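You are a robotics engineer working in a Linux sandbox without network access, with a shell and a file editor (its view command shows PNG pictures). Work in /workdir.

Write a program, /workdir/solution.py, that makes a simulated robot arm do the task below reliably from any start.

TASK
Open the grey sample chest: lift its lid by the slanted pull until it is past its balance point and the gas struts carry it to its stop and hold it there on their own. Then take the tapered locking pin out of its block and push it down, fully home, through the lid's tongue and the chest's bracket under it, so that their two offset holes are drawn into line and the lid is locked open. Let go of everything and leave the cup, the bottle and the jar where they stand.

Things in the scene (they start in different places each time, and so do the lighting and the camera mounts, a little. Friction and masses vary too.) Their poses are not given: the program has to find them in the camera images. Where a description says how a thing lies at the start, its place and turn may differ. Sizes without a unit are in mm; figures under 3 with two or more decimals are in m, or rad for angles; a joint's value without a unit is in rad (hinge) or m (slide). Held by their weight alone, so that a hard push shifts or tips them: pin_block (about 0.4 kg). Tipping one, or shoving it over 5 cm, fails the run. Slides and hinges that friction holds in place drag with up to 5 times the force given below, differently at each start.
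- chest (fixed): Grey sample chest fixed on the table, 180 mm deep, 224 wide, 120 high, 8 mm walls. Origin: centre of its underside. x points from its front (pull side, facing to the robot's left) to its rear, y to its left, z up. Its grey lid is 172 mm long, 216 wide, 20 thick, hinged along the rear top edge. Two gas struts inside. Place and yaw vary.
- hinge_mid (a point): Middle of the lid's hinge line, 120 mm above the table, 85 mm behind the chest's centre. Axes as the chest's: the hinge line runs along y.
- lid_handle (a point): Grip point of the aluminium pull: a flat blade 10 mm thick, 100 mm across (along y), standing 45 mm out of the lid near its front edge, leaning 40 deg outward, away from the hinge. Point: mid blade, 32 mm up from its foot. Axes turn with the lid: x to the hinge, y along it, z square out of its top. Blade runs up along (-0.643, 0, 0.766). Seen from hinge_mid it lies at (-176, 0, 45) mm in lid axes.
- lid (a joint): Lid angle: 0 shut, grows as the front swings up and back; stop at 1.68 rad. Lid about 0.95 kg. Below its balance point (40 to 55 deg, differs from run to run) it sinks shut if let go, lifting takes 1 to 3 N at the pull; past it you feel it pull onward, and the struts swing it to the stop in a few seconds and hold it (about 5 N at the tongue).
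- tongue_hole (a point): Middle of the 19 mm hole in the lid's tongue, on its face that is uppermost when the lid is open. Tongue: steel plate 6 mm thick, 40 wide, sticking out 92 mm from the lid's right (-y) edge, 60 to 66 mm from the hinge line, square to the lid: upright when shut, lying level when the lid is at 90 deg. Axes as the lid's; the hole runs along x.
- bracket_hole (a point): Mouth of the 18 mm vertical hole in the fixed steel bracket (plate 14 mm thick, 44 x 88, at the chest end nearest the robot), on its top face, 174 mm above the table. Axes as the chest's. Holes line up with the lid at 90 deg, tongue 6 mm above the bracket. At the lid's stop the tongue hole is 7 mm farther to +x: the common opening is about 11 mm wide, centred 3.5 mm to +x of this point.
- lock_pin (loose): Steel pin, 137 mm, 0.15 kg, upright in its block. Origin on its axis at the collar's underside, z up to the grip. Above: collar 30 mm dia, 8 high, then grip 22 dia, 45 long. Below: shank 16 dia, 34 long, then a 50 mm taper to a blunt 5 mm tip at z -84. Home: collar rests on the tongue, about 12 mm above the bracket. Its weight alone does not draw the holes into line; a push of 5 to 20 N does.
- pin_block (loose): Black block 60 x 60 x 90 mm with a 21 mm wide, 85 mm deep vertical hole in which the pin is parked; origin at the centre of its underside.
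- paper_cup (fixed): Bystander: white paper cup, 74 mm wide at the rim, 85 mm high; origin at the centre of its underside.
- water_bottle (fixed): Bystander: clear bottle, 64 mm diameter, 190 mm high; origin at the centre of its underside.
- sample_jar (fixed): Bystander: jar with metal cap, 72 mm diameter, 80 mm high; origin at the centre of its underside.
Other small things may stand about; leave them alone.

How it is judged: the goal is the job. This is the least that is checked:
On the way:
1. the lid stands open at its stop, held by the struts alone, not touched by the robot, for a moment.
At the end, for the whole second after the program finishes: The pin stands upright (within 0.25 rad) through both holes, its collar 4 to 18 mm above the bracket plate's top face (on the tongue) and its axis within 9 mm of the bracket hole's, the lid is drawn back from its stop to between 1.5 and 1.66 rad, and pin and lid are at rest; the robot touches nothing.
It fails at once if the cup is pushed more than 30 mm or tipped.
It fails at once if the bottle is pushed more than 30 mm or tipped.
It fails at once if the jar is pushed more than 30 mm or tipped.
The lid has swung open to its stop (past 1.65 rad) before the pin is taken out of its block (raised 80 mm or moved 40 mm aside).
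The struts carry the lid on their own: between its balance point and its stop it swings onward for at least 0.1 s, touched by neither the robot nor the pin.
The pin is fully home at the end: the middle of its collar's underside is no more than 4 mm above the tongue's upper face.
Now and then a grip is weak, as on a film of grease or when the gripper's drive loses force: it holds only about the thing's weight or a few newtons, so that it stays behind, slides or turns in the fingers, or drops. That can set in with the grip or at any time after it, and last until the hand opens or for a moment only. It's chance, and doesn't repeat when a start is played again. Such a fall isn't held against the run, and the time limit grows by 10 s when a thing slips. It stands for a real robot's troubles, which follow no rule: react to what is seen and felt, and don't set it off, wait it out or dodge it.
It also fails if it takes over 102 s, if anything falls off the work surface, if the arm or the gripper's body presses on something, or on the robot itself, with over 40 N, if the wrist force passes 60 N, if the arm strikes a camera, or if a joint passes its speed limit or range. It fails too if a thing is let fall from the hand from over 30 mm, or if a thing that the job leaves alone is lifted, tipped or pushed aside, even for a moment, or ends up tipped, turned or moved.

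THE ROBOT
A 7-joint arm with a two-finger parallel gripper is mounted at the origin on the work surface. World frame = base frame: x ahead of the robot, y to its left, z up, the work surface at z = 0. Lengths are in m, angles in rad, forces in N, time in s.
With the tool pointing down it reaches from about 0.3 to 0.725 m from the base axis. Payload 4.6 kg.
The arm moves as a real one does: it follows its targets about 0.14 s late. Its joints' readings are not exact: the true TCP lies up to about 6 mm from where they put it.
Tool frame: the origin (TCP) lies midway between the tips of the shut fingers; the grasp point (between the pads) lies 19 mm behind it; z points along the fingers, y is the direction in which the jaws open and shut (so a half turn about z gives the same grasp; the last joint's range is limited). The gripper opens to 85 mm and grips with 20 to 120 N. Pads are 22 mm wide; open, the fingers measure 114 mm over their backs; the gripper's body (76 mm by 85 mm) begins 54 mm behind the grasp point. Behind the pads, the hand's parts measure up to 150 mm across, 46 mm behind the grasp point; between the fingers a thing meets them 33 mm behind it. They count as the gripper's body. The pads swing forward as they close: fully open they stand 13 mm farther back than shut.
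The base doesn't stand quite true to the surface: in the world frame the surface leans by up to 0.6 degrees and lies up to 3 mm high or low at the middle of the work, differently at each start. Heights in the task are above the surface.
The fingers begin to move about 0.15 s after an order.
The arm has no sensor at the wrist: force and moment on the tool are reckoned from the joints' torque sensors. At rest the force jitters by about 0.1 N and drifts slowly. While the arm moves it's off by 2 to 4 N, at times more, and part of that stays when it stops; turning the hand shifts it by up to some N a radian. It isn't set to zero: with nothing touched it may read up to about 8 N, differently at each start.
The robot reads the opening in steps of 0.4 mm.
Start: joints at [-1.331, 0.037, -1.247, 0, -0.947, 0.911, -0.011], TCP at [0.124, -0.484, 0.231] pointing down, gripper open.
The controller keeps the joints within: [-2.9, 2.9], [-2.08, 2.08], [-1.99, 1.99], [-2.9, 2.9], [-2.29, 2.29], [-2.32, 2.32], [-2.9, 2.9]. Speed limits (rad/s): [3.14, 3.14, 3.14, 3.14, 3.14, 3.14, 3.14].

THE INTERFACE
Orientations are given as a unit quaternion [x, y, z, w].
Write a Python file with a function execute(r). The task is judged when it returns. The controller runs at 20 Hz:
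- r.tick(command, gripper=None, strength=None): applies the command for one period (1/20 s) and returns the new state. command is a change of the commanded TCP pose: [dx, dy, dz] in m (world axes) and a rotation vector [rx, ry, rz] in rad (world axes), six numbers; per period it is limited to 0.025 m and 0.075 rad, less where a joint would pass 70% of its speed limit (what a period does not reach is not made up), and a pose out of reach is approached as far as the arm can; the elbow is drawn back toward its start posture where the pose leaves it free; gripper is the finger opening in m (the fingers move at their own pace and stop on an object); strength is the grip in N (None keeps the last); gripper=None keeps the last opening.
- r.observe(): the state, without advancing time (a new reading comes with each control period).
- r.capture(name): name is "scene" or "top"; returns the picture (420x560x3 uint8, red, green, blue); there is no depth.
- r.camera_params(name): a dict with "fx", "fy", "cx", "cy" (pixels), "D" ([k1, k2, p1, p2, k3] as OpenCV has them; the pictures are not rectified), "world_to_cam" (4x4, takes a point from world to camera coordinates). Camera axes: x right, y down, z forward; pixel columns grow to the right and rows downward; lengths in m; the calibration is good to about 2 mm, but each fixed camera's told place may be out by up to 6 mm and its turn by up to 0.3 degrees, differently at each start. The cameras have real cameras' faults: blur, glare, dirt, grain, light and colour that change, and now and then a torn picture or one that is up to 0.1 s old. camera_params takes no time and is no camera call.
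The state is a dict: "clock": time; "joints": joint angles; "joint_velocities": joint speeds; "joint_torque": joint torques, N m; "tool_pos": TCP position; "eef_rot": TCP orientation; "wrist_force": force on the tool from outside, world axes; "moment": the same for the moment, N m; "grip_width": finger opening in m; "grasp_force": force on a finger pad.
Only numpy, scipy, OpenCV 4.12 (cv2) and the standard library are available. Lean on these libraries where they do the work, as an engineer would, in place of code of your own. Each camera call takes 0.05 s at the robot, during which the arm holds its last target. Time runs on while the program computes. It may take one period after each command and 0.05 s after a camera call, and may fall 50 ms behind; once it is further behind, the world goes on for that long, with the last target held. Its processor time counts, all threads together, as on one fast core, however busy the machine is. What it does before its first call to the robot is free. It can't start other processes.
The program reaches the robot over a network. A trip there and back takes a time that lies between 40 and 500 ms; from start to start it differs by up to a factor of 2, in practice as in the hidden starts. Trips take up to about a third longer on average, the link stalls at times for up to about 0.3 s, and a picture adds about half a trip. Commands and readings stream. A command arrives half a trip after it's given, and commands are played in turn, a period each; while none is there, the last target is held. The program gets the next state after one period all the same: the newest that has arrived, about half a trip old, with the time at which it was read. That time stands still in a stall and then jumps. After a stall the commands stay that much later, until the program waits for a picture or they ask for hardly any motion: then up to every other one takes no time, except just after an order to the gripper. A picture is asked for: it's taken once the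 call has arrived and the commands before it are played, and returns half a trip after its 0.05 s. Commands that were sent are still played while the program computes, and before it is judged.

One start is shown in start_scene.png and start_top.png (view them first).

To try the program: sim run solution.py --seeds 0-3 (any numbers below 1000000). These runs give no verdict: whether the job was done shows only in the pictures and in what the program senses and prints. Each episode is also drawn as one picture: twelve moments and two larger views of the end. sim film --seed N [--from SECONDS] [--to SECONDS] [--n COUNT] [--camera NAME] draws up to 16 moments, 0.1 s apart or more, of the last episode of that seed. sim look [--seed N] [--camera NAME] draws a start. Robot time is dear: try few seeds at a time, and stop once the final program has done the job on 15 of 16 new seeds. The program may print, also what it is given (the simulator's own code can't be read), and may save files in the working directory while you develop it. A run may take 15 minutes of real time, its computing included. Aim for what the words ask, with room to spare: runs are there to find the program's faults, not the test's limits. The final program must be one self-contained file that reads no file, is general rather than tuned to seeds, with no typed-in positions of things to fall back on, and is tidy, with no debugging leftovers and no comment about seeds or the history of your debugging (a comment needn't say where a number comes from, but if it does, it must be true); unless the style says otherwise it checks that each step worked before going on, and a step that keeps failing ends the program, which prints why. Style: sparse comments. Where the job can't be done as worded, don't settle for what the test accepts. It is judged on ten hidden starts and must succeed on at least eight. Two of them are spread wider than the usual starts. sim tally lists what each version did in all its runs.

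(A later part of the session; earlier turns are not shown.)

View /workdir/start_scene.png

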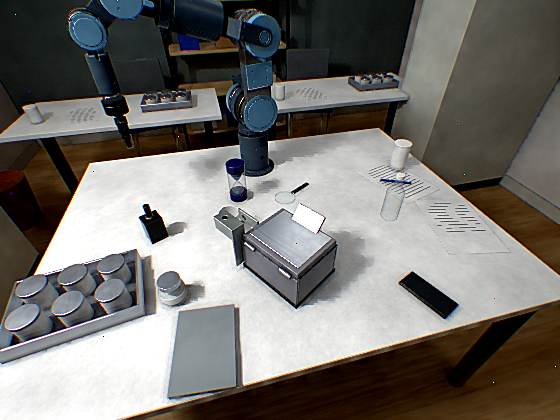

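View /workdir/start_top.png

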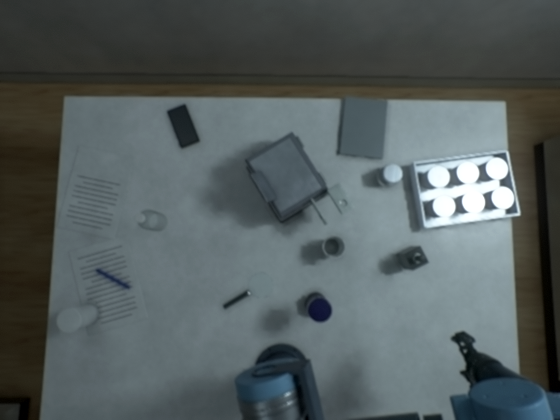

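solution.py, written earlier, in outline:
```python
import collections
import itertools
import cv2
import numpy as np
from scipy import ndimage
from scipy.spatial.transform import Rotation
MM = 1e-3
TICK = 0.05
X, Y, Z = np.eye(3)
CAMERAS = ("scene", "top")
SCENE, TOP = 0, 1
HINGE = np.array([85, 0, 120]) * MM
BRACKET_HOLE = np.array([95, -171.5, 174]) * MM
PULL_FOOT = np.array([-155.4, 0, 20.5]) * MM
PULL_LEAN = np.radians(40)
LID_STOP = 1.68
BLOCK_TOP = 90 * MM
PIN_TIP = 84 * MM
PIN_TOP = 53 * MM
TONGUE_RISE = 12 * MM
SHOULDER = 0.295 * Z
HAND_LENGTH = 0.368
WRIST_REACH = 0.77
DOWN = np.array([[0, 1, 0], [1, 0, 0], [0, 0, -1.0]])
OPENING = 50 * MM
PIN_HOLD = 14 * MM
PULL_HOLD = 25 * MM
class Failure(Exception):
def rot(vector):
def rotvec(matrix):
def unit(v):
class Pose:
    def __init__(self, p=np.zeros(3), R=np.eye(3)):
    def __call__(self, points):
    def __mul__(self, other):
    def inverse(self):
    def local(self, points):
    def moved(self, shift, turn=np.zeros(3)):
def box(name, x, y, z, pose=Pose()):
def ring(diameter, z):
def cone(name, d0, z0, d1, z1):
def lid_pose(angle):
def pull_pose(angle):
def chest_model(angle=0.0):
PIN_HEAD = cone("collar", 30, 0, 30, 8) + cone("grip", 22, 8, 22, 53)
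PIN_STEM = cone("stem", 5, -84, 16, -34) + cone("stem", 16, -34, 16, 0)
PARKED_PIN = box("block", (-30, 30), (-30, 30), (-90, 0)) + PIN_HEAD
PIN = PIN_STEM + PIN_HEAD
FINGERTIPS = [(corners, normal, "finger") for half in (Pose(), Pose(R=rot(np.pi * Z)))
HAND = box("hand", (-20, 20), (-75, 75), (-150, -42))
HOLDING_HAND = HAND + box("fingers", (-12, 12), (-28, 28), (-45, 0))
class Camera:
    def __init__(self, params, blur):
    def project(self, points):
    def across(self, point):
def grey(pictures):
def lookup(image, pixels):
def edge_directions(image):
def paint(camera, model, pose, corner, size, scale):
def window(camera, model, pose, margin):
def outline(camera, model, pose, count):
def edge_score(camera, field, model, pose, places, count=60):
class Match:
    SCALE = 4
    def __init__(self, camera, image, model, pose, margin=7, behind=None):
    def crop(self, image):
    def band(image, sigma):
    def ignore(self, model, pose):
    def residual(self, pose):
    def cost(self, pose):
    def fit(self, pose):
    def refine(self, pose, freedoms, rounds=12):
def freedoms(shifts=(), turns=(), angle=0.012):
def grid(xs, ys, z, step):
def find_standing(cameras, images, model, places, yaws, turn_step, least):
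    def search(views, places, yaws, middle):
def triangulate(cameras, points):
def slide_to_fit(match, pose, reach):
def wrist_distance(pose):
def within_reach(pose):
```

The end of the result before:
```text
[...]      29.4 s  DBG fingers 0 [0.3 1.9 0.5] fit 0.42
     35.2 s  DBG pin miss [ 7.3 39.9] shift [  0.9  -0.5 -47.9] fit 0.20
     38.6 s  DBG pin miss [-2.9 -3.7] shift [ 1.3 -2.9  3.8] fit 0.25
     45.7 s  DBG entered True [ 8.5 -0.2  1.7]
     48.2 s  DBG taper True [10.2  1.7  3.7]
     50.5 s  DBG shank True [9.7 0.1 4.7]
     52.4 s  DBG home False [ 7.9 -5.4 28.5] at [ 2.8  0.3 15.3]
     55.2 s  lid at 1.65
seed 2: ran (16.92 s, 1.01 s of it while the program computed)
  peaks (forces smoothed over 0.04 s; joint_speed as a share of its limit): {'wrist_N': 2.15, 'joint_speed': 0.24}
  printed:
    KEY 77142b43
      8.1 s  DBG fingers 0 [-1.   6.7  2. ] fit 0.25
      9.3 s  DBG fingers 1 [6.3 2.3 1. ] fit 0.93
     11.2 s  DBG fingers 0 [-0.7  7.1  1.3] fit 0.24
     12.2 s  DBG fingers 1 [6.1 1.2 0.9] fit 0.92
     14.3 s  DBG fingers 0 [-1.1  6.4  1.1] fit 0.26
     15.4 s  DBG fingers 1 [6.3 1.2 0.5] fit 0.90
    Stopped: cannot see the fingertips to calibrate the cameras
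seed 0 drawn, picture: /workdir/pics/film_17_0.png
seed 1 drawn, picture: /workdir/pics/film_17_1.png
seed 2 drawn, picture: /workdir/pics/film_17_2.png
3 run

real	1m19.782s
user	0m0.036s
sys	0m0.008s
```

```bash
cd /workdir; cat > show.py <<'E'
from solution import *
import pickle,sys
def load(k):
    d=pickle.load(open(f'data/r_{k}.pkl','rb'));G=[]
    for n,a,i in d['shots']:
        if G and G[-1][0]==n and G[-1][2]==i:G[-1][1].append(a)
        else:G.append([n,[a],i])
    d['G']=G;d['cams']=dict(scene=Camera(d['par']['scene'],.85),top=Camera(d['par']['top'],1.25));return d
def pose(s): return Pose(s['tool_pos'],Rotation.from_quat(s['eef_rot']).as_matrix())
if __name__=='__main__':
  rows=[]
  for k in sys.argv[1:]:
    d=load(k);ims=[]
    for n,p,i in d['G'][2:]:
        if len(p)==1 or i>=len(d['log']):continue
        s=d['log'][i];uv=d['cams'][n].project(s['tool_pos']-.03*Z)
        a=cv2.getRectSubPix(np.median(p,0).astype(np.uint8),(80,100),tuple(np.round(uv)+.5))[...,::-1]
        a=cv2.resize((255*(a/255)**.7).astype(np.uint8),None,fx=3.5,fy=3.5,interpolation=cv2.INTER_CUBIC);cv2.putText(a,'%.1f'%s['clock'],(5,20),0,.7,(0,0,255),2);ims.append(a)
    ims=ims[-7:];rows.append(np.hstack(ims+[0*ims[0]]*(7-len(ims))))
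  cv2.imwrite('z.png',np.vstack(rows))
E
python3 show.py e4191a37 198083e8 77142b43; python3 -c "
from show import *
np.set_printoptions(precision=1,suppress=True,linewidth=160)
for k,a,b in(('e4191a37',41,52),('198083e8',40,54)):
  for l in load(k)['log'][::4]:
    if a<l['clock']<b: print('%.2f'%l['clock'],l['tool_pos']*1e3,l['wrist_force'],l['moment'],'%.1f %.1f'%(l['grip_width']*1e3,l['grasp_force']))
  L=load(k)['log'];v=np.array([l['joint_velocities'] for l in L]);i=np.abs(v).max(1).argmax();print(L[i]['clock'],v[i],L[i]['joints'])
"
```

View /workdir/z.png

```text
41.07 [425.7  38.7 277.9] [-6.   0.6 -3.1] [-0.   1.1  0.3] 21.0 34.7
41.27 [425.6  38.6 273.4] [-4.8 -0.7 -3.5] [-0.4  0.8  0.2] 21.0 34.6
41.46 [425.6  38.6 272.4] [-4.4 -1.2 -3.5] [-0.5  0.8  0.2] 21.0 34.6
41.66 [425.6  38.6 272.3] [-4.4 -0.9 -3.5] [-0.5  0.8  0.2] 21.0 34.6
41.87 [425.6  38.5 271.5] [-4.3 -1.4 -3.3] [-0.6  0.7  0.2] 21.0 34.6
42.07 [425.5  38.5 270.4] [-4.1 -2.1 -3.7] [-0.7  0.7  0.2] 21.0 34.6
42.27 [425.5  38.5 269.5] [-4.  -2.7 -3.6] [-0.9  0.7  0.2] 21.0 34.6
42.47 [425.5  38.5 268.4] [-3.8 -3.4 -3.4] [-1.   0.7  0.2] 21.0 34.6
42.67 [425.5  38.5 267.5] [-3.6 -3.7 -3.2] [-1.1  0.6  0.2] 21.0 34.6
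42.84 [425.4  38.5 266.5] [-3.3 -3.8 -2.6] [-1.1  0.5  0.2] 21.0 34.6
43.06 [425.4  38.5 265.5] [-3.6 -4.3 -2.6] [-1.3  0.6  0.2] 21.0 34.6
43.27 [425.5  38.5 264.4] [-3.4 -4.6 -2.4] [-1.3  0.5  0.2] 21.0 34.6
43.46 [425.5  38.5 263.5] [-3.7 -4.8 -2.5] [-1.4  0.6  0.2] 21.0 34.6
43.67 [425.6  38.5 262.4] [-3.9 -5.2 -2.2] [-1.5  0.7  0.2] 21.0 34.6
43.87 [425.6  38.5 261.4] [-4.  -5.5 -2.2] [-1.6  0.7  0.2] 21.0 34.6
44.05 [425.6  38.5 260.4] [-3.8 -6.6 -2.1] [-1.8  0.6  0.2] 21.0 34.6
44.27 [425.6  38.5 259.6] [-3.8 -6.9 -2.3] [-1.9  0.6  0.2] 21.0 34.6
44.47 [425.6  38.5 258.7] [-3.9 -7.2 -2.5] [-2.   0.6  0.2] 21.0 34.6
44.67 [425.6  38.5 257.7] [-4.1 -7.4 -2. ] [-2.1  0.7  0.2] 21.0 34.6
44.87 [425.6  38.5 256.7] [-4.1 -8.3 -2.1] [-2.2  0.7  0.2] 21.0 34.6
45.07 [425.6  38.5 255.8] [-3.8 -8.8 -2.3] [-2.4  0.6  0.2] 21.0 34.6
45.27 [425.6  38.5 254.8] [-3.8 -9.4 -2.4] [-2.5  0.6  0.2] 21.0 34.6
45.46 [425.6  38.5 253.9] [-4.  -9.8 -2.2] [-2.6  0.6  0.2] 21.4 34.6
45.56 [425.6  38.5 253.5] [ -4.  -10.1  -2. ] [-2.7  0.6  0.2] 21.4 34.6
45.87 [425.6  38.5 252.1] [ -4.1 -10.   -1.8] [-2.7  0.6  0.2] 21.4 34.6
46.06 [425.7  38.5 251.4] [-4.  -9.9 -1.7] [-2.6  0.7  0.2] 21.4 34.6
46.25 [425.7  38.5 250.3] [ -4.1 -10.1  -1.7] [-2.6  0.6  0.2] 21.4 34.6
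46.44 [425.7  38.5 249.5] [ -4.4 -10.2  -1.9] [-2.7  0.7  0.2] 21.4 34.6
46.66 [425.7  38.5 248.3] [ -4.1 -10.3  -1.6] [-2.7  0.6  0.2] 21.4 34.6
46.85 [425.7  38.5 247.6] [ -3.7 -10.4  -1.6] [-2.7  0.6  0.2] 21.4 34.6
47.07 [425.7  38.5 246.4] [-4.  -9.9 -2. ] [-2.6  0.6  0.2] 21.4 34.5
47.23 [425.7  38.5 245.7] [-3.9 -9.5 -1.5] [-2.5  0.6  0.2] 21.4 34.4
47.48 [425.7  38.5 242.6] [ -4.2 -10.2  -1.5] [-2.6  0.7  0.2] 21.4 34.0
47.67 [425.6  38.7 240.5] [ -3.8 -10.2  -1.5] [-2.5  0.6  0.2] 21.4 33.6
47.87 [425.6  38.9 237.8] [-3.8 -9.9 -1.2] [-2.4  0.6  0.2] 21.4 33.2
48.07 [425.6  39.1 235.5] [ -3.  -10.   -1.6] [-2.4  0.5  0.2] 21.4 32.9
48.27 [425.6  39.3 233. ] [ -4.1 -10.   -1.4] [-2.4  0.6  0.2] 21.4 32.5
48.48 [425.5  39.5 230.2] [ -3.3 -10.   -2.3] [-2.4  0.5  0.2] 21.4 32.1
48.67 [425.5  39.7 227.8] [-3.5 -9.5 -2.3] [-2.2  0.6  0.2] 21.0 33.8
48.87 [425.5  40.  225.2] [-3.1 -8.8 -1.7] [-2.1  0.5  0.2] 21.0 33.7
49.03 [425.5  40.2 223.2] [-3.1 -8.4 -1.8] [-2.   0.5  0.2] 21.0 33.7
49.27 [425.4  40.4 220.2] [-3.9 -8.4 -1.4] [-2.   0.6  0.2] 21.0 33.7
49.45 [425.4  40.7 218.1] [-3.3 -8.5 -1.5] [-2.   0.5  0.2] 21.0 33.7
49.66 [425.4  40.9 215.3] [-3.2 -8.5 -2.6] [-2.   0.5  0.2] 21.0 33.7
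49.87 [425.4  40.9 212.8] [-3.  -9.4 -2. ] [-2.2  0.5  0.2] 21.0 33.7
50.06 [425.4  40.9 210.3] [-2.9 -9.5 -1.8] [-2.1  0.4  0.2] 21.0 33.7
50.26 [425.4  40.9 207.8] [-2.7 -9.8 -1.7] [-2.2  0.4  0.2] 21.0 33.7
50.47 [425.4  40.9 205.1] [ -2.6 -10.3  -1.9] [-2.3  0.4  0.1] 21.0 33.8
50.66 [425.4  40.9 202.7] [ -2.6 -10.5  -2.2] [-2.3  0.4  0.2] 21.0 33.8
50.88 [425.4  40.9 199.9] [ -2.8 -11.3  -2.3] [-2.5  0.5  0.2] 21.0 33.8
51.07 [425.4  40.9 198.3] [ -3.1 -12.   -2. ] [-2.6  0.5  0.2] 21.0 33.8
51.27 [425.6  40.9 196.4] [ -3.5 -13.1   0.5] [-2.8  0.6  0.2] 21.0 34.0
51.47 [426.   40.8 195.6] [-10.4 -14.8  34.7] [-2.9  2.1  0.2] 20.3 78.8
10.125 [ 1.9  0.7  0.6 -1.7  0.1  0.4  2.2] [ 0.1 -0.5 -1.7 -0.  -1.   0.4 -0.4]
40.07 [558.8  71.6 282.6] [-0.2  4.7 -1.7] [0.1 0.  0.4] 20.3 78.1
40.26 [558.8  71.6 282. ] [-0.7  4.8 -1.5] [0.1 0.  0.4] 20.3 78.1
40.47 [558.7  71.6 280.8] [-0.8  5.1 -1.6] [0.1 0.  0.4] 20.3 78.1
40.64 [558.8  71.6 280.1] [-0.4  5.3 -1.3] [ 0.1 -0.   0.4] 20.3 78.1
40.87 [558.7  71.6 278.9] [-0.3  5.3 -1.6] [0.1 0.  0.4] 20.3 78.1
41.06 [558.8  71.6 278.1] [-0.   5.4 -1.6] [0.1 0.  0.4] 20.3 78.1
41.25 [558.7  71.6 277.1] [ 0.   5.2 -1.3] [ 0.1 -0.   0.4] 20.3 78.1
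41.44 [558.8  71.6 276.2] [-0.4  5.2 -0.9] [ 0.1 -0.   0.4] 20.3 78.1
41.66 [558.8  71.6 275.2] [-0.7  5.4 -0.9] [ 0.1 -0.   0.4] 20.3 78.1
41.86 [558.8  71.6 274.5] [-0.8  4.9 -0.8] [ 0.1 -0.   0.4] 20.3 78.1
42.05 [558.8  71.6 273.5] [-0.5  5.5 -0.7] [ 0.1 -0.1  0.5] 20.3 78.1
42.26 [558.8  71.6 272.6] [-0.6  4.9 -0.4] [ 0.1 -0.1  0.4] 20.3 78.1
42.46 [558.8  71.6 271.6] [-0.3  4.8 -0.3] [ 0.  -0.2  0.4] 20.3 78.1
42.66 [558.8  71.6 270.7] [-0.2  4.8 -0.6] [-0.1 -0.2  0.5] 20.3 78.1
42.87 [558.8  71.5 269.7] [-0.8  3.9 -1.2] [-0.1 -0.2  0.4] 20.3 78.1
43.05 [558.8  71.5 268.8] [-0.4  3.6 -0.8] [-0.2 -0.3  0.4] 20.3 78.2
43.25 [558.8  71.5 267.8] [-0.3  3.7 -0.7] [-0.3 -0.4  0.5] 20.3 78.2
43.46 [558.9  71.5 266.9] [ 0.4  3.4 -0.8] [-0.4 -0.4  0.4] 20.3 78.2
43.62 [558.9  71.5 266.1] [ 1.   2.9 -1. ] [-0.5 -0.5  0.4] 20.3 78.2
43.86 [558.9  71.5 265. ] [ 2.1  2.  -0.8] [-0.6 -0.6  0.4] 20.3 78.3
44.06 [558.9  71.5 264.2] [ 2.2  1.5 -0.4] [-0.7 -0.7  0.4] 20.3 78.3
44.26 [558.9  71.4 263.2] [ 2.7  1.  -0.2] [-0.8 -0.9  0.4] 20.3 78.4
44.46 [558.9  71.4 262.3] [ 3.   0.7 -0. ] [-0.9 -1.   0.4] 20.3 78.4
44.67 [558.9  71.4 261.4] [ 3.6 -0.1 -0.6] [-1.1 -1.   0.3] 20.3 78.5
44.86 [559.   71.5 260.5] [ 3.8 -0.9 -0.6] [-1.2 -1.1  0.3] 20.3 78.5
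45.06 [559.   71.4 259.6] [ 4.  -1.1 -0.5] [-1.2 -1.1  0.3] 20.3 78.5
45.27 [559.1  71.4 258.7] [ 4.  -1.5 -0. ] [-1.3 -1.1  0.3] 20.3 78.5
45.45 [559.1  71.4 258. ] [ 4.9 -1.6  0.1] [-1.4 -1.2  0.3] 20.3 78.6
45.66 [559.2  71.3 257. ] [ 4.8 -2.1 -0.1] [-1.4 -1.3  0.3] 20.3 78.6
45.86 [559.2  71.3 256.3] [ 5.  -2.6  0.2] [-1.5 -1.3  0.3] 20.3 78.6
46.06 [559.3  71.3 254.6] [ 4.7 -3.   0.4] [-1.6 -1.4  0.3] 20.3 78.7
46.27 [559.3  71.2 251.8] [ 4.7 -3.4  0.5] [-1.6 -1.5  0.3] 20.3 78.8
46.43 [559.2  71.2 250.2] [ 4.9 -3.5  1.1] [-1.6 -1.5  0.3] 20.3 78.8
46.66 [559.1  71.4 247.4] [ 4.8 -3.6  0.8] [-1.6 -1.5  0.3] 20.3 78.7
46.87 [559.   71.5 245.1] [ 5.8 -3.2  1. ] [-1.5 -1.5  0.2] 20.3 78.7
47.06 [558.9  71.7 242.7] [ 5.6 -3.   1.1] [-1.5 -1.5  0.3] 20.3 78.7
47.23 [558.8  71.8 240.7] [ 5.5 -3.1  0.7] [-1.4 -1.5  0.2] 20.3 78.8
47.45 [558.7  72.  238.1] [ 4.8 -3.1  0.8] [-1.4 -1.5  0.3] 20.3 78.8
47.66 [558.6  72.1 235.8] [ 5.5 -3.5  0.9] [-1.3 -1.4  0.2] 20.3 78.7
47.87 [558.5  72.3 233.3] [ 6.  -2.7  1.6] [-1.3 -1.5  0.2] 20.3 78.7
48.06 [558.4  72.4 231.1] [ 6.7 -2.1  2.2] [-1.2 -1.6  0.2] 20.3 78.7
48.25 [558.3  72.5 228.8] [ 7.2 -2.1  2.1] [-1.1 -1.6  0.2] 20.3 78.7
48.47 [558.1  72.7 226.3] [ 7.5 -1.7  1.4] [-1.1 -1.6  0.2] 20.3 78.6
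48.66 [558.2  72.7 223.9] [ 6.6 -1.5  1.2] [-1.1 -1.6  0.3] 20.3 78.6
48.85 [558.2  72.7 221.7] [ 6.8 -1.7  1.4] [-1.1 -1.5  0.3] 20.3 78.5
49.07 [558.2  72.7 219.1] [ 6.7 -2.5  1.9] [-1.1 -1.5  0.2] 20.3 78.5
49.27 [558.2  72.7 216.8] [ 6.7 -2.   1.9] [-1.1 -1.5  0.2] 20.3 78.5
49.46 [558.2  72.7 214.4] [ 6.9 -3.   1. ] [-1.1 -1.4  0.2] 20.3 78.5
49.65 [558.2  72.7 212.2] [ 6.7 -2.6  1.6] [-1.1 -1.5  0.2] 20.3 78.5
49.85 [558.1  72.7 209.7] [ 7.1 -3.8  1.8] [-1.1 -1.5  0.1] 20.3 78.5
50.05 [558.1  72.7 207.4] [ 6.4 -3.6  2.1] [-1.1 -1.5  0.1] 20.3 78.5
50.27 [558.1  72.7 204.6] [ 6.5 -3.2  2.2] [-1.  -1.5  0.2] 20.3 78.5
50.46 [558.   72.7 202.5] [ 5.8 -2.8  2.9] [-1.  -1.5  0.2] 20.3 78.5
50.66 [558.   72.6 199.9] [ 6.4 -3.5  3.7] [-1.  -1.6  0.1] 20.3 78.5
50.86 [558.   72.6 198.8] [ 6.4 -3.2  3.6] [-0.9 -1.5  0.1] 20.3 78.5
51.05 [558.   72.6 198. ] [ 6.  -2.1  3.7] [-0.7 -1.5  0.1] 20.3 78.4
51.24 [558.   72.5 197.1] [ 5.8 -2.   3. ] [-0.7 -1.4  0.2] 20.3 78.4
51.47 [558.   72.5 196.2] [ 5.6 -1.6  2.6] [-0.7 -1.3  0.2] 20.3 78.4
51.65 [558.   72.4 195.4] [ 5.5 -1.7  2.5] [-0.7 -1.3  0.2] 20.3 78.4
51.86 [558.1  72.4 194.8] [ 3.7 -2.5 12.4] [-0.8 -0.8  0.2] 20.3 79.4
52.06 [558.3  72.3 194.7] [ 1.2 -4.  22.4] [-1.  -0.2  0.2] 20.3 80.5
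52.27 [558.5  72.3 194.7] [ 0.4 -4.6 26.4] [-1.1 -0.   0.2] 20.3 81.0
52.46 [558.5  72.2 194.7] [ 0.1 -4.8 27. ] [-1.1  0.   0.2] 20.3 81.0
52.67 [558.5  72.2 194.7] [-0.1 -4.9 26.3] [-1.1  0.1  0.2] 20.3 81.0
52.86 [558.3  72.3 194.4] [0.2 2.6 2.3] [ 0.1 -0.2  0.2] 33.6 0.0
53.06 [558.   72.4 194. ] [0.1 2.7 2.4] [ 0.1 -0.2  0.2] 49.8 0.0
53.27 [557.8  72.4 194. ] [0.1 2.8 2.1] [ 0.1 -0.2  0.2] 49.8 0.0
53.45 [558.3  72.3 205. ] [-0.9  3.3 -0.7] [0.1 0.  0.3] 49.8 0.0
53.66 [558.6  72.3 238.6] [-1.5  3.5 -1.5] [0.1 0.1 0.3] 49.8 0.0
53.85 [558.1  72.2 272.9] [-0.9  2.6 -0.8] [0.  0.1 0.2] 49.8 0.0
10.4417 [ 2.   0.3  0.2 -2.  -0.   0.3  2.2] [ 0.3 -0.4 -1.7 -0.1 -0.9  0.3 -0.4]
```

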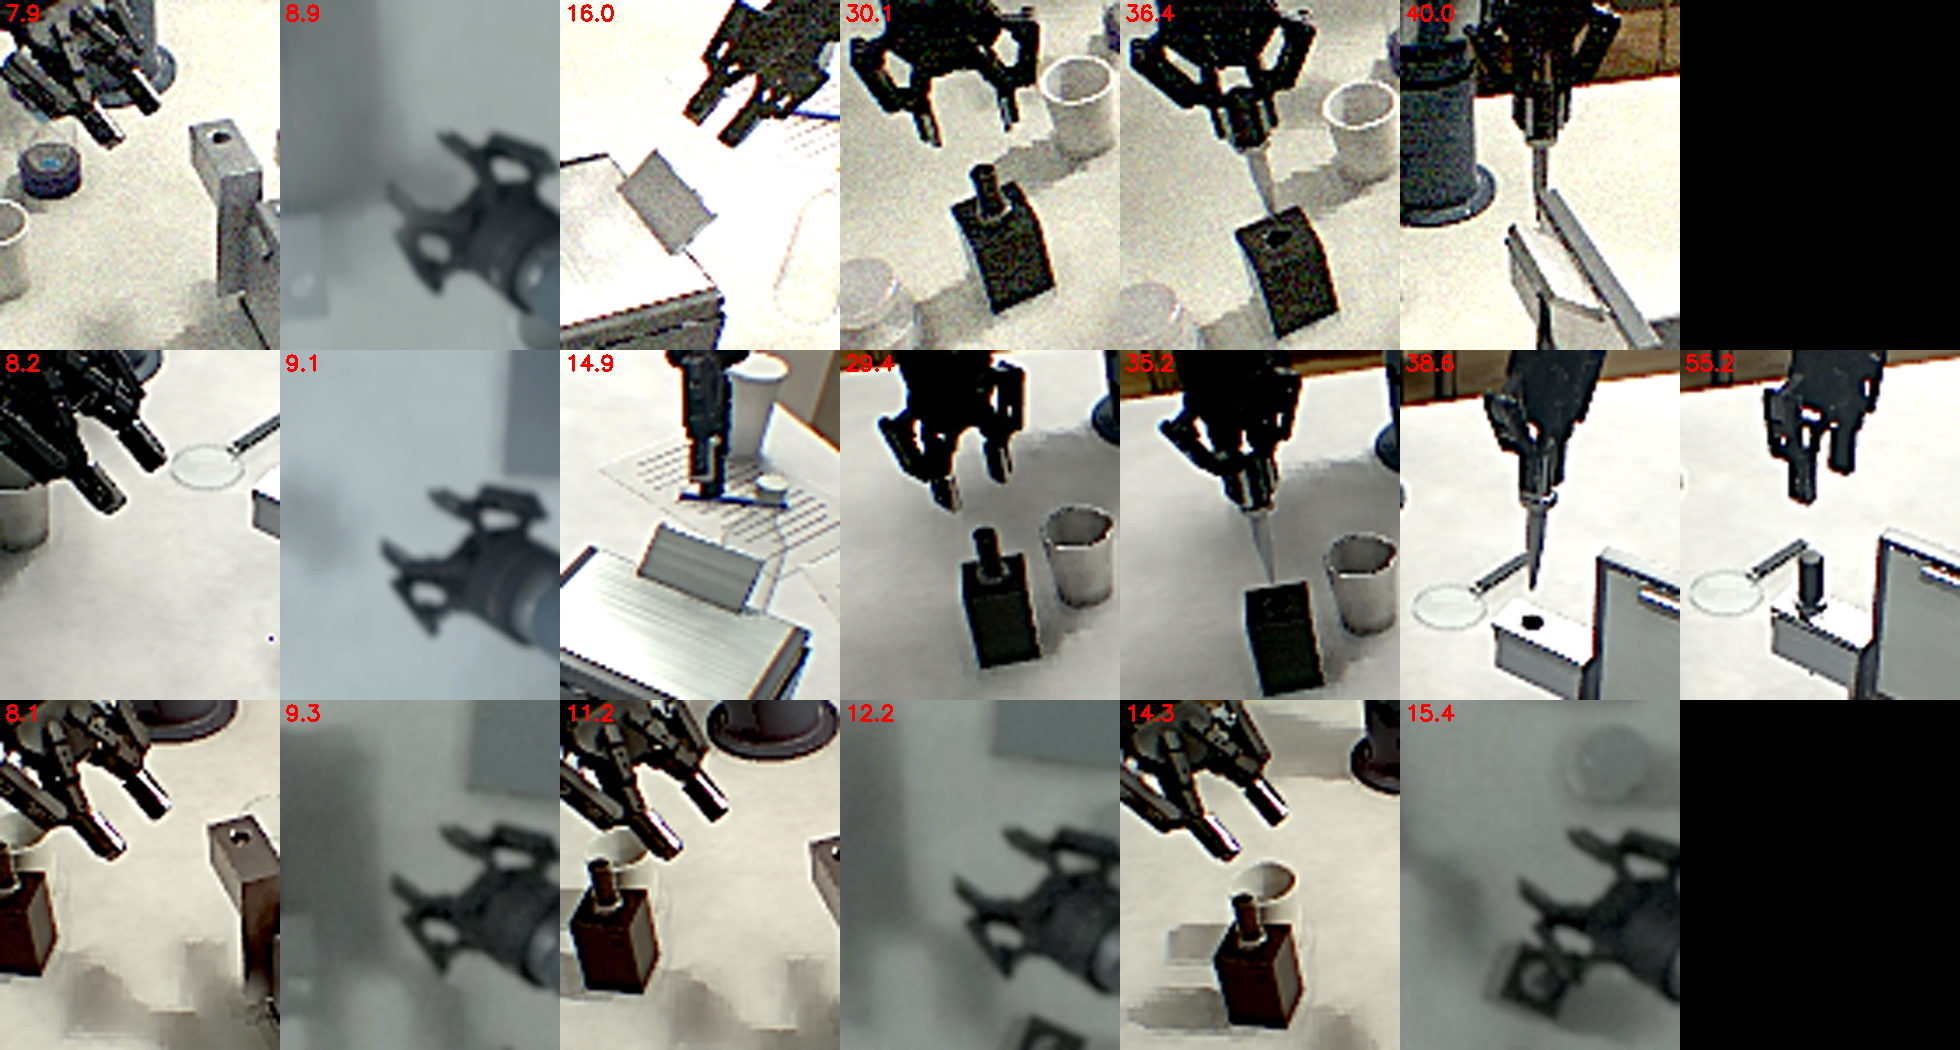

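```bash
cd /workdir; cat > t6.py <<'E'
from show import *
np.set_printoptions(precision=1,suppress=True,linewidth=160)
def model(mode):
    out=[]
    for side in(1,-1):
        for nm,x,y,z in(('b',(-7,7),(28,38),(-60,-9)),('t',(-10,10),(26,31.5),(-60,-4.2))):
            for c,n,sh in box(nm,x,sorted(np.multiply(y,side)),z):
                out.append((c,n,'f' if mode==0 else sh[1:] if mode==1 else sh))
    return out
def ordered(m,eye):
    parts=[m[i:i+6] for i in range(0,24,6)]
    return sum(parts[::1] if False else [parts[i] for i in ((2,3,1,0) if eye[1]>0 else (0,1,3,2))],[])
for k in sys.argv[1:]:
    d=load(k);E={n:grey(p) for n,p,i in d['G'][:2]}
    for n,p,i in d['G'][2:]:
        if len(p)==1 or i>=len(d['log']):continue
        s=d['log'][i];h=pose(s);c=d['cams'][n]
        if s['grip_width']<.045 or s['clock']>40:continue
        o=[]
        for mode in range(3):
            m=Match(c,grey(p),ordered(model(mode),h.local(c.pose.p)),h,8,E[n]);m.ignore(HAND,h);q=slide_to_fit(m,h,.015);m.ignore(HAND,q);q=m.refine(q,freedoms(c.across(q.p)))
            o+=[c.across(h.p)@(q.p-h.p)*1e3,round(m.fit(q),2)]
        print(k,n,round(s['clock']),*o)
E
python3 t6.py e4191a37 198083e8 77142b43;python3 -c "
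from show import *
np.set_printoptions(precision=1,suppress=True,linewidth=160)
for k,a,b in(('e4191a37',31.5,35),('198083e8',30.5,33.5),('e4191a37',17,24)):
  for l in load(k)['log'][::3]:
    if a<l['clock']<b: print('%.2f'%l['clock'],l['tool_pos']*1e3,l['wrist_force'],l['moment'],'%.1f %.1f'%(l['grip_width']*1e3,l['grasp_force']),l['g'])
"
```

```text
e4191a37 scene 8 [  1.3 -10.3] 0.41 [  1.4 -10.8] 0.65 [  1.9 -11. ] 0.85
e4191a37 top 9 [-3.4 -4. ] 0.9 [-3.6 -3.4] 0.92 [-4.  -3.5] 0.95
e4191a37 scene 16 [  1.6 -11.3] 0.84 [  2.  -11.4] 0.87 [  2.2 -11.3] 0.88
e4191a37 scene 30 [  0.4 -10.5] 0.63 [  0.2 -10.5] 0.65 [  0.2 -10.6] 0.71
198083e8 scene 8 [ 3.2 -0.7] 0.7 [ 3.4 -0.5] 0.76 [ 3.3 -0.6] 0.8
198083e8 top 9 [-10.4   5.1] 0.96 [-10.5   5.3] 0.95 [-10.7   5.2] 0.97
198083e8 scene 15 [ 0.6 -1. ] 0.75 [0.7 0.5] 0.85 [0.7 0.5] 0.88
198083e8 scene 29 [ 1.7 -0.6] 0.42 [ 2.4 -0.1] 0.53 [2.4 0.3] 0.79
77142b43 scene 8 [ 6.3 -3.3] 0.25 [ 5.9 -3.3] 0.48 [ 5.8 -3.1] 0.77
77142b43 top 9 [-2.2 -6.4] 0.93 [-2.2 -6.3] 0.93 [-2.4 -6.5] 0.93
77142b43 scene 11 [ 6.8 -2.7] 0.24 [ 6.3 -2.8] 0.5 [ 6.3 -2.4] 0.75
77142b43 top 12 [-1.1 -6.2] 0.92 [-1.3 -6. ] 0.91 [-1.7 -6. ] 0.93
77142b43 scene 14 [ 6.1 -2.6] 0.26 [ 6.1 -2.4] 0.51 [ 5.3 -2.7] 0.82
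77142b43 top 15 [-1.1 -6.3] 0.9 [-1.2 -6.3] 0.89 [-1.2 -6.2] 0.92
31.60 [ 560.9 -274.4  122.2] [-4.9 -1.4 -2. ] [-0.3  0.9  0.2] 50.2 0.0 None
31.78 [ 560.9 -274.3  112.2] [-4.5 -1.2 -1.8] [-0.3  0.8  0.2] 50.2 0.0 None
31.82 [ 560.9 -274.3  110.5] [-4.7 -1.4 -1.5] [-0.3  0.8  0.2] 50.2 0.0 None
32.08 [ 560.9 -274.2  101. ] [-3.6 -1.2 -1.9] [-0.3  0.7  0.2] 50.2 0.0 None
32.23 [ 561.  -274.2   99.4] [-4.1 -1.2 -1.8] [-0.3  0.7  0.2] 50.2 0.0 None
32.38 [ 561.3 -274.4   99.1] [-4.2 -1.1 -1.5] [-0.3  0.7  0.2] 50.2 0.0 0.037000000000000005
32.53 [ 561.2 -274.3   98.8] [-4.1 -1.3 -2. ] [-0.3  0.7  0.2] 50.2 0.0 0.031
32.68 [ 560.8 -274.2   98.6] [-4.1 -1.7 -1.6] [-0.4  0.7  0.2] 50.2 0.0 0.024999999999999994
32.82 [ 560.7 -274.1   98.5] [-4.2 -1.6 -1.5] [-0.4  0.7  0.2] 33.9 0.0 None
32.98 [ 560.9 -274.2   98.7] [-4.6 -1.7 -1.3] [-0.3  0.8  0.2] 27.3 0.0 None
33.12 [ 560.9 -274.2   98.8] [-5.  -1.6  1.7] [-0.3  0.9  0.2] 21.8 13.0 None
33.28 [ 561.1 -274.3   99. ] [-4.8 -1.1 -0.5] [-0.2  0.9  0.2] 20.3 78.0 None
33.42 [ 561.1 -274.3   99. ] [-4.4 -1.3  0.9] [-0.2  0.8  0.2] 20.3 78.0 None
33.58 [ 561.1 -274.3   99. ] [-4.5 -1.2  1.7] [-0.2  0.8  0.2] 20.3 78.0 None
33.73 [ 561.1 -274.3   99. ] [-4.5 -1.2  2.3] [-0.2  0.8  0.2] 20.3 78.0 None
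33.89 [ 561.  -274.3   99. ] [-4.1 -1.7 -0.1] [-0.3  0.7  0.2] 20.3 78.0 None
34.03 [ 560.9 -274.2  101. ] [-4.4 -1.5 -4.4] [-0.4  0.8  0.2] 20.3 78.1 None
34.18 [ 560.8 -274.2  111.2] [-4.3 -0.6 -4.8] [-0.3  0.7  0.2] 20.3 78.1 None
34.34 [ 561.1 -274.3  129.1] [-3.1 -1.6 -5.8] [-0.5  0.6  0.1] 20.3 78.1 None
34.39 [ 561.1 -274.3  135.7] [-3.1 -2.  -6.4] [-0.6  0.6  0.1] 20.3 78.1 None
34.62 [ 561.2 -274.4  168.1] [-4.2 -0.7 -3.1] [-0.2  0.7  0.2] 20.3 78.1 None
34.77 [ 561.  -274.2  177.9] [-4.6 -0.6 -4.7] [-0.2  0.8  0.2] 20.3 78.1 None
34.94 [ 561.1 -274.3  194.8] [-3.4 -1.1 -5.6] [-0.4  0.6  0.2] 20.3 78.1 None
30.65 [ 404.8 -238.8  128.9] [ 0.3  5.4 -0.5] [0.1 0.  0.4] 50.2 0.0 None
30.82 [ 404.8 -238.8  119.4] [ 1.   4.9 -0.1] [ 0.1 -0.   0.3] 50.2 0.0 None
30.97 [ 404.8 -238.8  111.5] [ 1.1  4.3 -0.1] [ 0.1 -0.   0.3] 50.2 0.0 None
31.12 [ 404.8 -238.8  105.1] [ 0.4  4.  -0.5] [0.1 0.  0.3] 50.2 0.0 None
31.27 [ 404.8 -238.8  101.6] [ 0.1  3.8 -0.2] [0.1 0.  0.3] 50.2 0.0 None
31.41 [ 404.8 -238.8  100.5] [ 0.   3.3 -0.2] [0.1 0.  0.3] 50.2 0.0 0.037000000000000005
31.57 [ 404.9 -238.8  100.4] [-0.2  3.3 -0.2] [ 0.1 -0.   0.3] 50.2 0.0 0.031
31.70 [ 404.9 -238.8  100.3] [-0.3  3.3 -0.2] [0.1 0.  0.3] 50.2 0.0 0.024999999999999994
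31.88 [ 404.9 -238.8  100.3] [-0.4  3.4 -0.3] [0.1 0.  0.3] 31.7 0.0 None
32.02 [ 404.9 -238.8  100.2] [-0.3  3.5 -0.3] [0.1 0.  0.3] 26.6 0.0 None
32.13 [ 405.  -238.9  100.2] [-1.   3.9  6.9] [0.2 0.2 0.3] 21.8 13.3 None
32.33 [ 405.  -238.9  100.4] [-3.2  5.1 16.7] [0.5 0.6 0.3] 20.3 77.4 None
32.48 [ 405.  -238.9  100.4] [-3.3  5.3 16.5] [0.5 0.7 0.3] 20.3 77.4 None
32.62 [ 405.  -238.9  100.4] [-3.5  5.3 15.4] [0.5 0.7 0.3] 20.3 77.4 None
32.77 [ 405.  -238.9  100.4] [-3.6  5.3 14.8] [0.5 0.7 0.3] 20.3 77.4 None
32.92 [ 405.  -238.9  100.4] [-2.4  4.5 11.9] [0.4 0.4 0.3] 20.3 77.5 None
33.06 [ 404.7 -238.7  102.5] [-1.4  3.2 -2.6] [0.1 0.1 0.3] 20.3 78.1 None
33.18 [ 404.7 -238.7  111.1] [-1.3  3.4 -2.2] [0.1 0.1 0.3] 20.3 78.1 None
33.36 [ 404.9 -238.8  130.5] [-0.5  3.2 -3.4] [0.  0.2 0.3] 20.3 78.1 None
17.02 [561.  254.1 187. ] [-4.2 -2.7 -4.1] [ 0.3  0.9 -0.4] 50.2 0.0 None
17.18 [561.7 246.3 178.1] [-4.4 -1.8 -4.6] [ 0.4  1.  -0.4] 50.2 0.0 None
17.32 [562.2 240.  171.1] [-4.5 -2.8 -4.9] [ 0.3  1.  -0.4] 50.2 0.0 None
17.48 [562.6 234.9 165.3] [-5.1 -4.7 -5.4] [ 0.   1.1 -0.5] 50.2 0.0 None
17.60 [562.8 232.8 162.9] [-5.6 -4.5 -6.8] [ 0.2  1.3 -0.5] 50.2 0.0 None
17.76 [562.9 232.  162.1] [-6.  -4.  -6.6] [ 0.2  1.3 -0.5] 50.2 0.0 None
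17.93 [562.8 231.8 161.9] [-5.9 -3.9 -6.7] [ 0.2  1.3 -0.5] 50.2 0.0 0.024
18.08 [562.7 231.6 161.9] [-5.5 -3.8 -6.5] [ 0.2  1.2 -0.5] 50.2 0.0 0.017999999999999995
18.23 [562.8 231.7 162. ] [-5.6 -4.  -6.7] [ 0.2  1.2 -0.5] 49.4 0.0 0.01199999999999999
18.38 [562.9 231.7 162. ] [-5.6 -4.1 -6.7] [ 0.2  1.2 -0.5] 28.0 0.0 0.0
18.52 [562.9 231.7 161.9] [-5.5 -4.2 -6.5] [ 0.2  1.2 -0.5] 15.5 0.0 None
18.66 [563.  232.1 161.8] [-5.4 -1.3 -7.8] [ 0.7  1.3 -0.4] 12.2 1.4 None
18.83 [563.  232.4 161.9] [-2.6 -0.7 -6. ] [ 0.2  0.8 -0. ] 9.6 20.8 None
18.98 [563.  232.4 161.9] [-3.4  1.2 -5.5] [ 0.4  1.  -0.1] 9.6 21.2 None
19.10 [563.  232.4 161.9] [-3.6  1.4 -5.3] [ 0.4  1.  -0.1] 9.6 21.3 None
19.27 [563.  232.4 161.9] [-4.1  2.  -5.2] [ 0.5  1.  -0.1] 9.6 21.3 None
19.42 [563.  232.3 162.4] [-4.6 -1.7 -6.9] [ 0.2  1.2 -0.3] 9.6 19.9 None
19.57 [563.1 231.9 164. ] [-2.8 -0.8 -6.7] [ 0.3  0.9 -0.1] 9.6 19.8 None
19.71 [563.1 231.2 166.4] [-3.   1.6 -4.9] [ 0.5  0.9 -0. ] 9.6 20.3 None
19.88 [563.2 229.9 170.8] [-3.4  3.3 -4.8] [ 0.7  0.9 -0. ] 9.6 20.5 None
20.01 [563.3 228.7 174.8] [-3.3  3.9 -3.8] [0.7 0.9 0. ] 9.6 20.4 None
20.16 [563.5 226.7 180.4] [-2.8  4.7 -3.4] [0.8 0.8 0.1] 9.6 20.3 None
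20.31 [563.7 224.2 186.8] [-3.3  3.8 -3.6] [0.6 0.9 0. ] 9.6 20.1 None
20.47 [564.  220.9 194.3] [-1.5  3.3 -3.6] [0.5 0.6 0.1] 9.6 19.9 None
20.62 [564.3 216.8 202.5] [-1.4  4.  -3.5] [0.6 0.6 0.2] 9.6 19.7 None
20.77 [564.7 212.2 210.6] [-2.2  4.8 -1.8] [0.7 0.6 0.2] 9.6 19.5 None
20.90 [565.1 207.7 217.5] [-3.7  3.8 -2.5] [0.5 1.  0.2] 9.6 19.5 None
21.08 [565.7 200.3 227.7] [-2.9  3.2 -1.5] [0.4 0.8 0.2] 9.6 19.5 None
21.20 [566.1 195.  234. ] [-3.2  3.6 -0.6] [0.4 0.8 0.3] 9.6 19.5 None
21.38 [566.8 186.4 243.3] [-2.2  3.6 -0.4] [0.5 0.6 0.3] 9.6 19.5 None
21.49 [567.2 180.3 249.1] [-2.   4.2 -2.8] [0.5 0.7 0.4] 9.6 19.4 None
21.68 [568.  170.1 257.6] [-0.4  2.7 -4.7] [0.1 0.4 0.3] 9.6 19.5 None
21.82 [568.7 161.5 263.8] [ 0.5  2.6 -3.5] [0.2 0.2 0.3] 9.6 19.4 None
21.98 [569.3 152.9 269.4] [-1.1  1.6 -3.5] [-0.   0.5  0.3] 9.6 19.4 None
22.13 [570.  143.9 274.4] [-4.7  0.7 -3.4] [-0.3  1.1  0.4] 9.6 19.6 None
22.15 [570.1 143.  274.9] [-4.1  0.9 -3. ] [-0.3  1.   0.4] 9.6 19.6 None
22.42 [571.1 129.5 281.3] [ -0.2  -3.1 -12.7] [-1.6  0.4  0.2] 9.6 19.4 None
22.57 [571.5 124.9 283. ] [-1.6  0.9 -8.6] [-0.3  0.6  0.3] 9.6 19.8 None
22.72 [571.8 119.8 284.9] [  0.7  -2.2 -12.3] [-1.5  0.2  0. ] 9.6 19.7 None
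22.86 [572.2 113.7 286.9] [ 0.1 -0.3 -9.8] [-1.1  0.3  0.1] 9.6 19.9 None
23.02 [572.7 107.6 288.7] [-0.1 -2.3 -8.6] [-1.3  0.2  0.1] 9.6 19.9 None
23.17 [573.  103.3 289.8] [ 0.3 -2.  -7.5] [-1.3  0.2  0. ] 9.6 20.2 None
23.32 [573.3  99.9 290.6] [ 0.1 -0.8 -3.2] [-0.9  0.1  0.1] 9.6 20.7 None
23.47 [573.4  97.4 291.1] [-0.1 -0.9 -3.4] [-0.9  0.1  0.1] 9.6 20.6 None
23.59 [573.5  96.2 291.3] [ 0.5 -1.6 -3.5] [-1.1  0.1  0. ] 9.6 20.6 None
23.77 [573.2  95.8 291.4] [-5.2 -1.  -2.8] [-0.8  0.8  0.6] 13.3 0.0 None
23.90 [572.8  95.9 291.4] [-5.  -0.9 -3. ] [-0.8  0.8  0.6] 32.8 0.0 None
```

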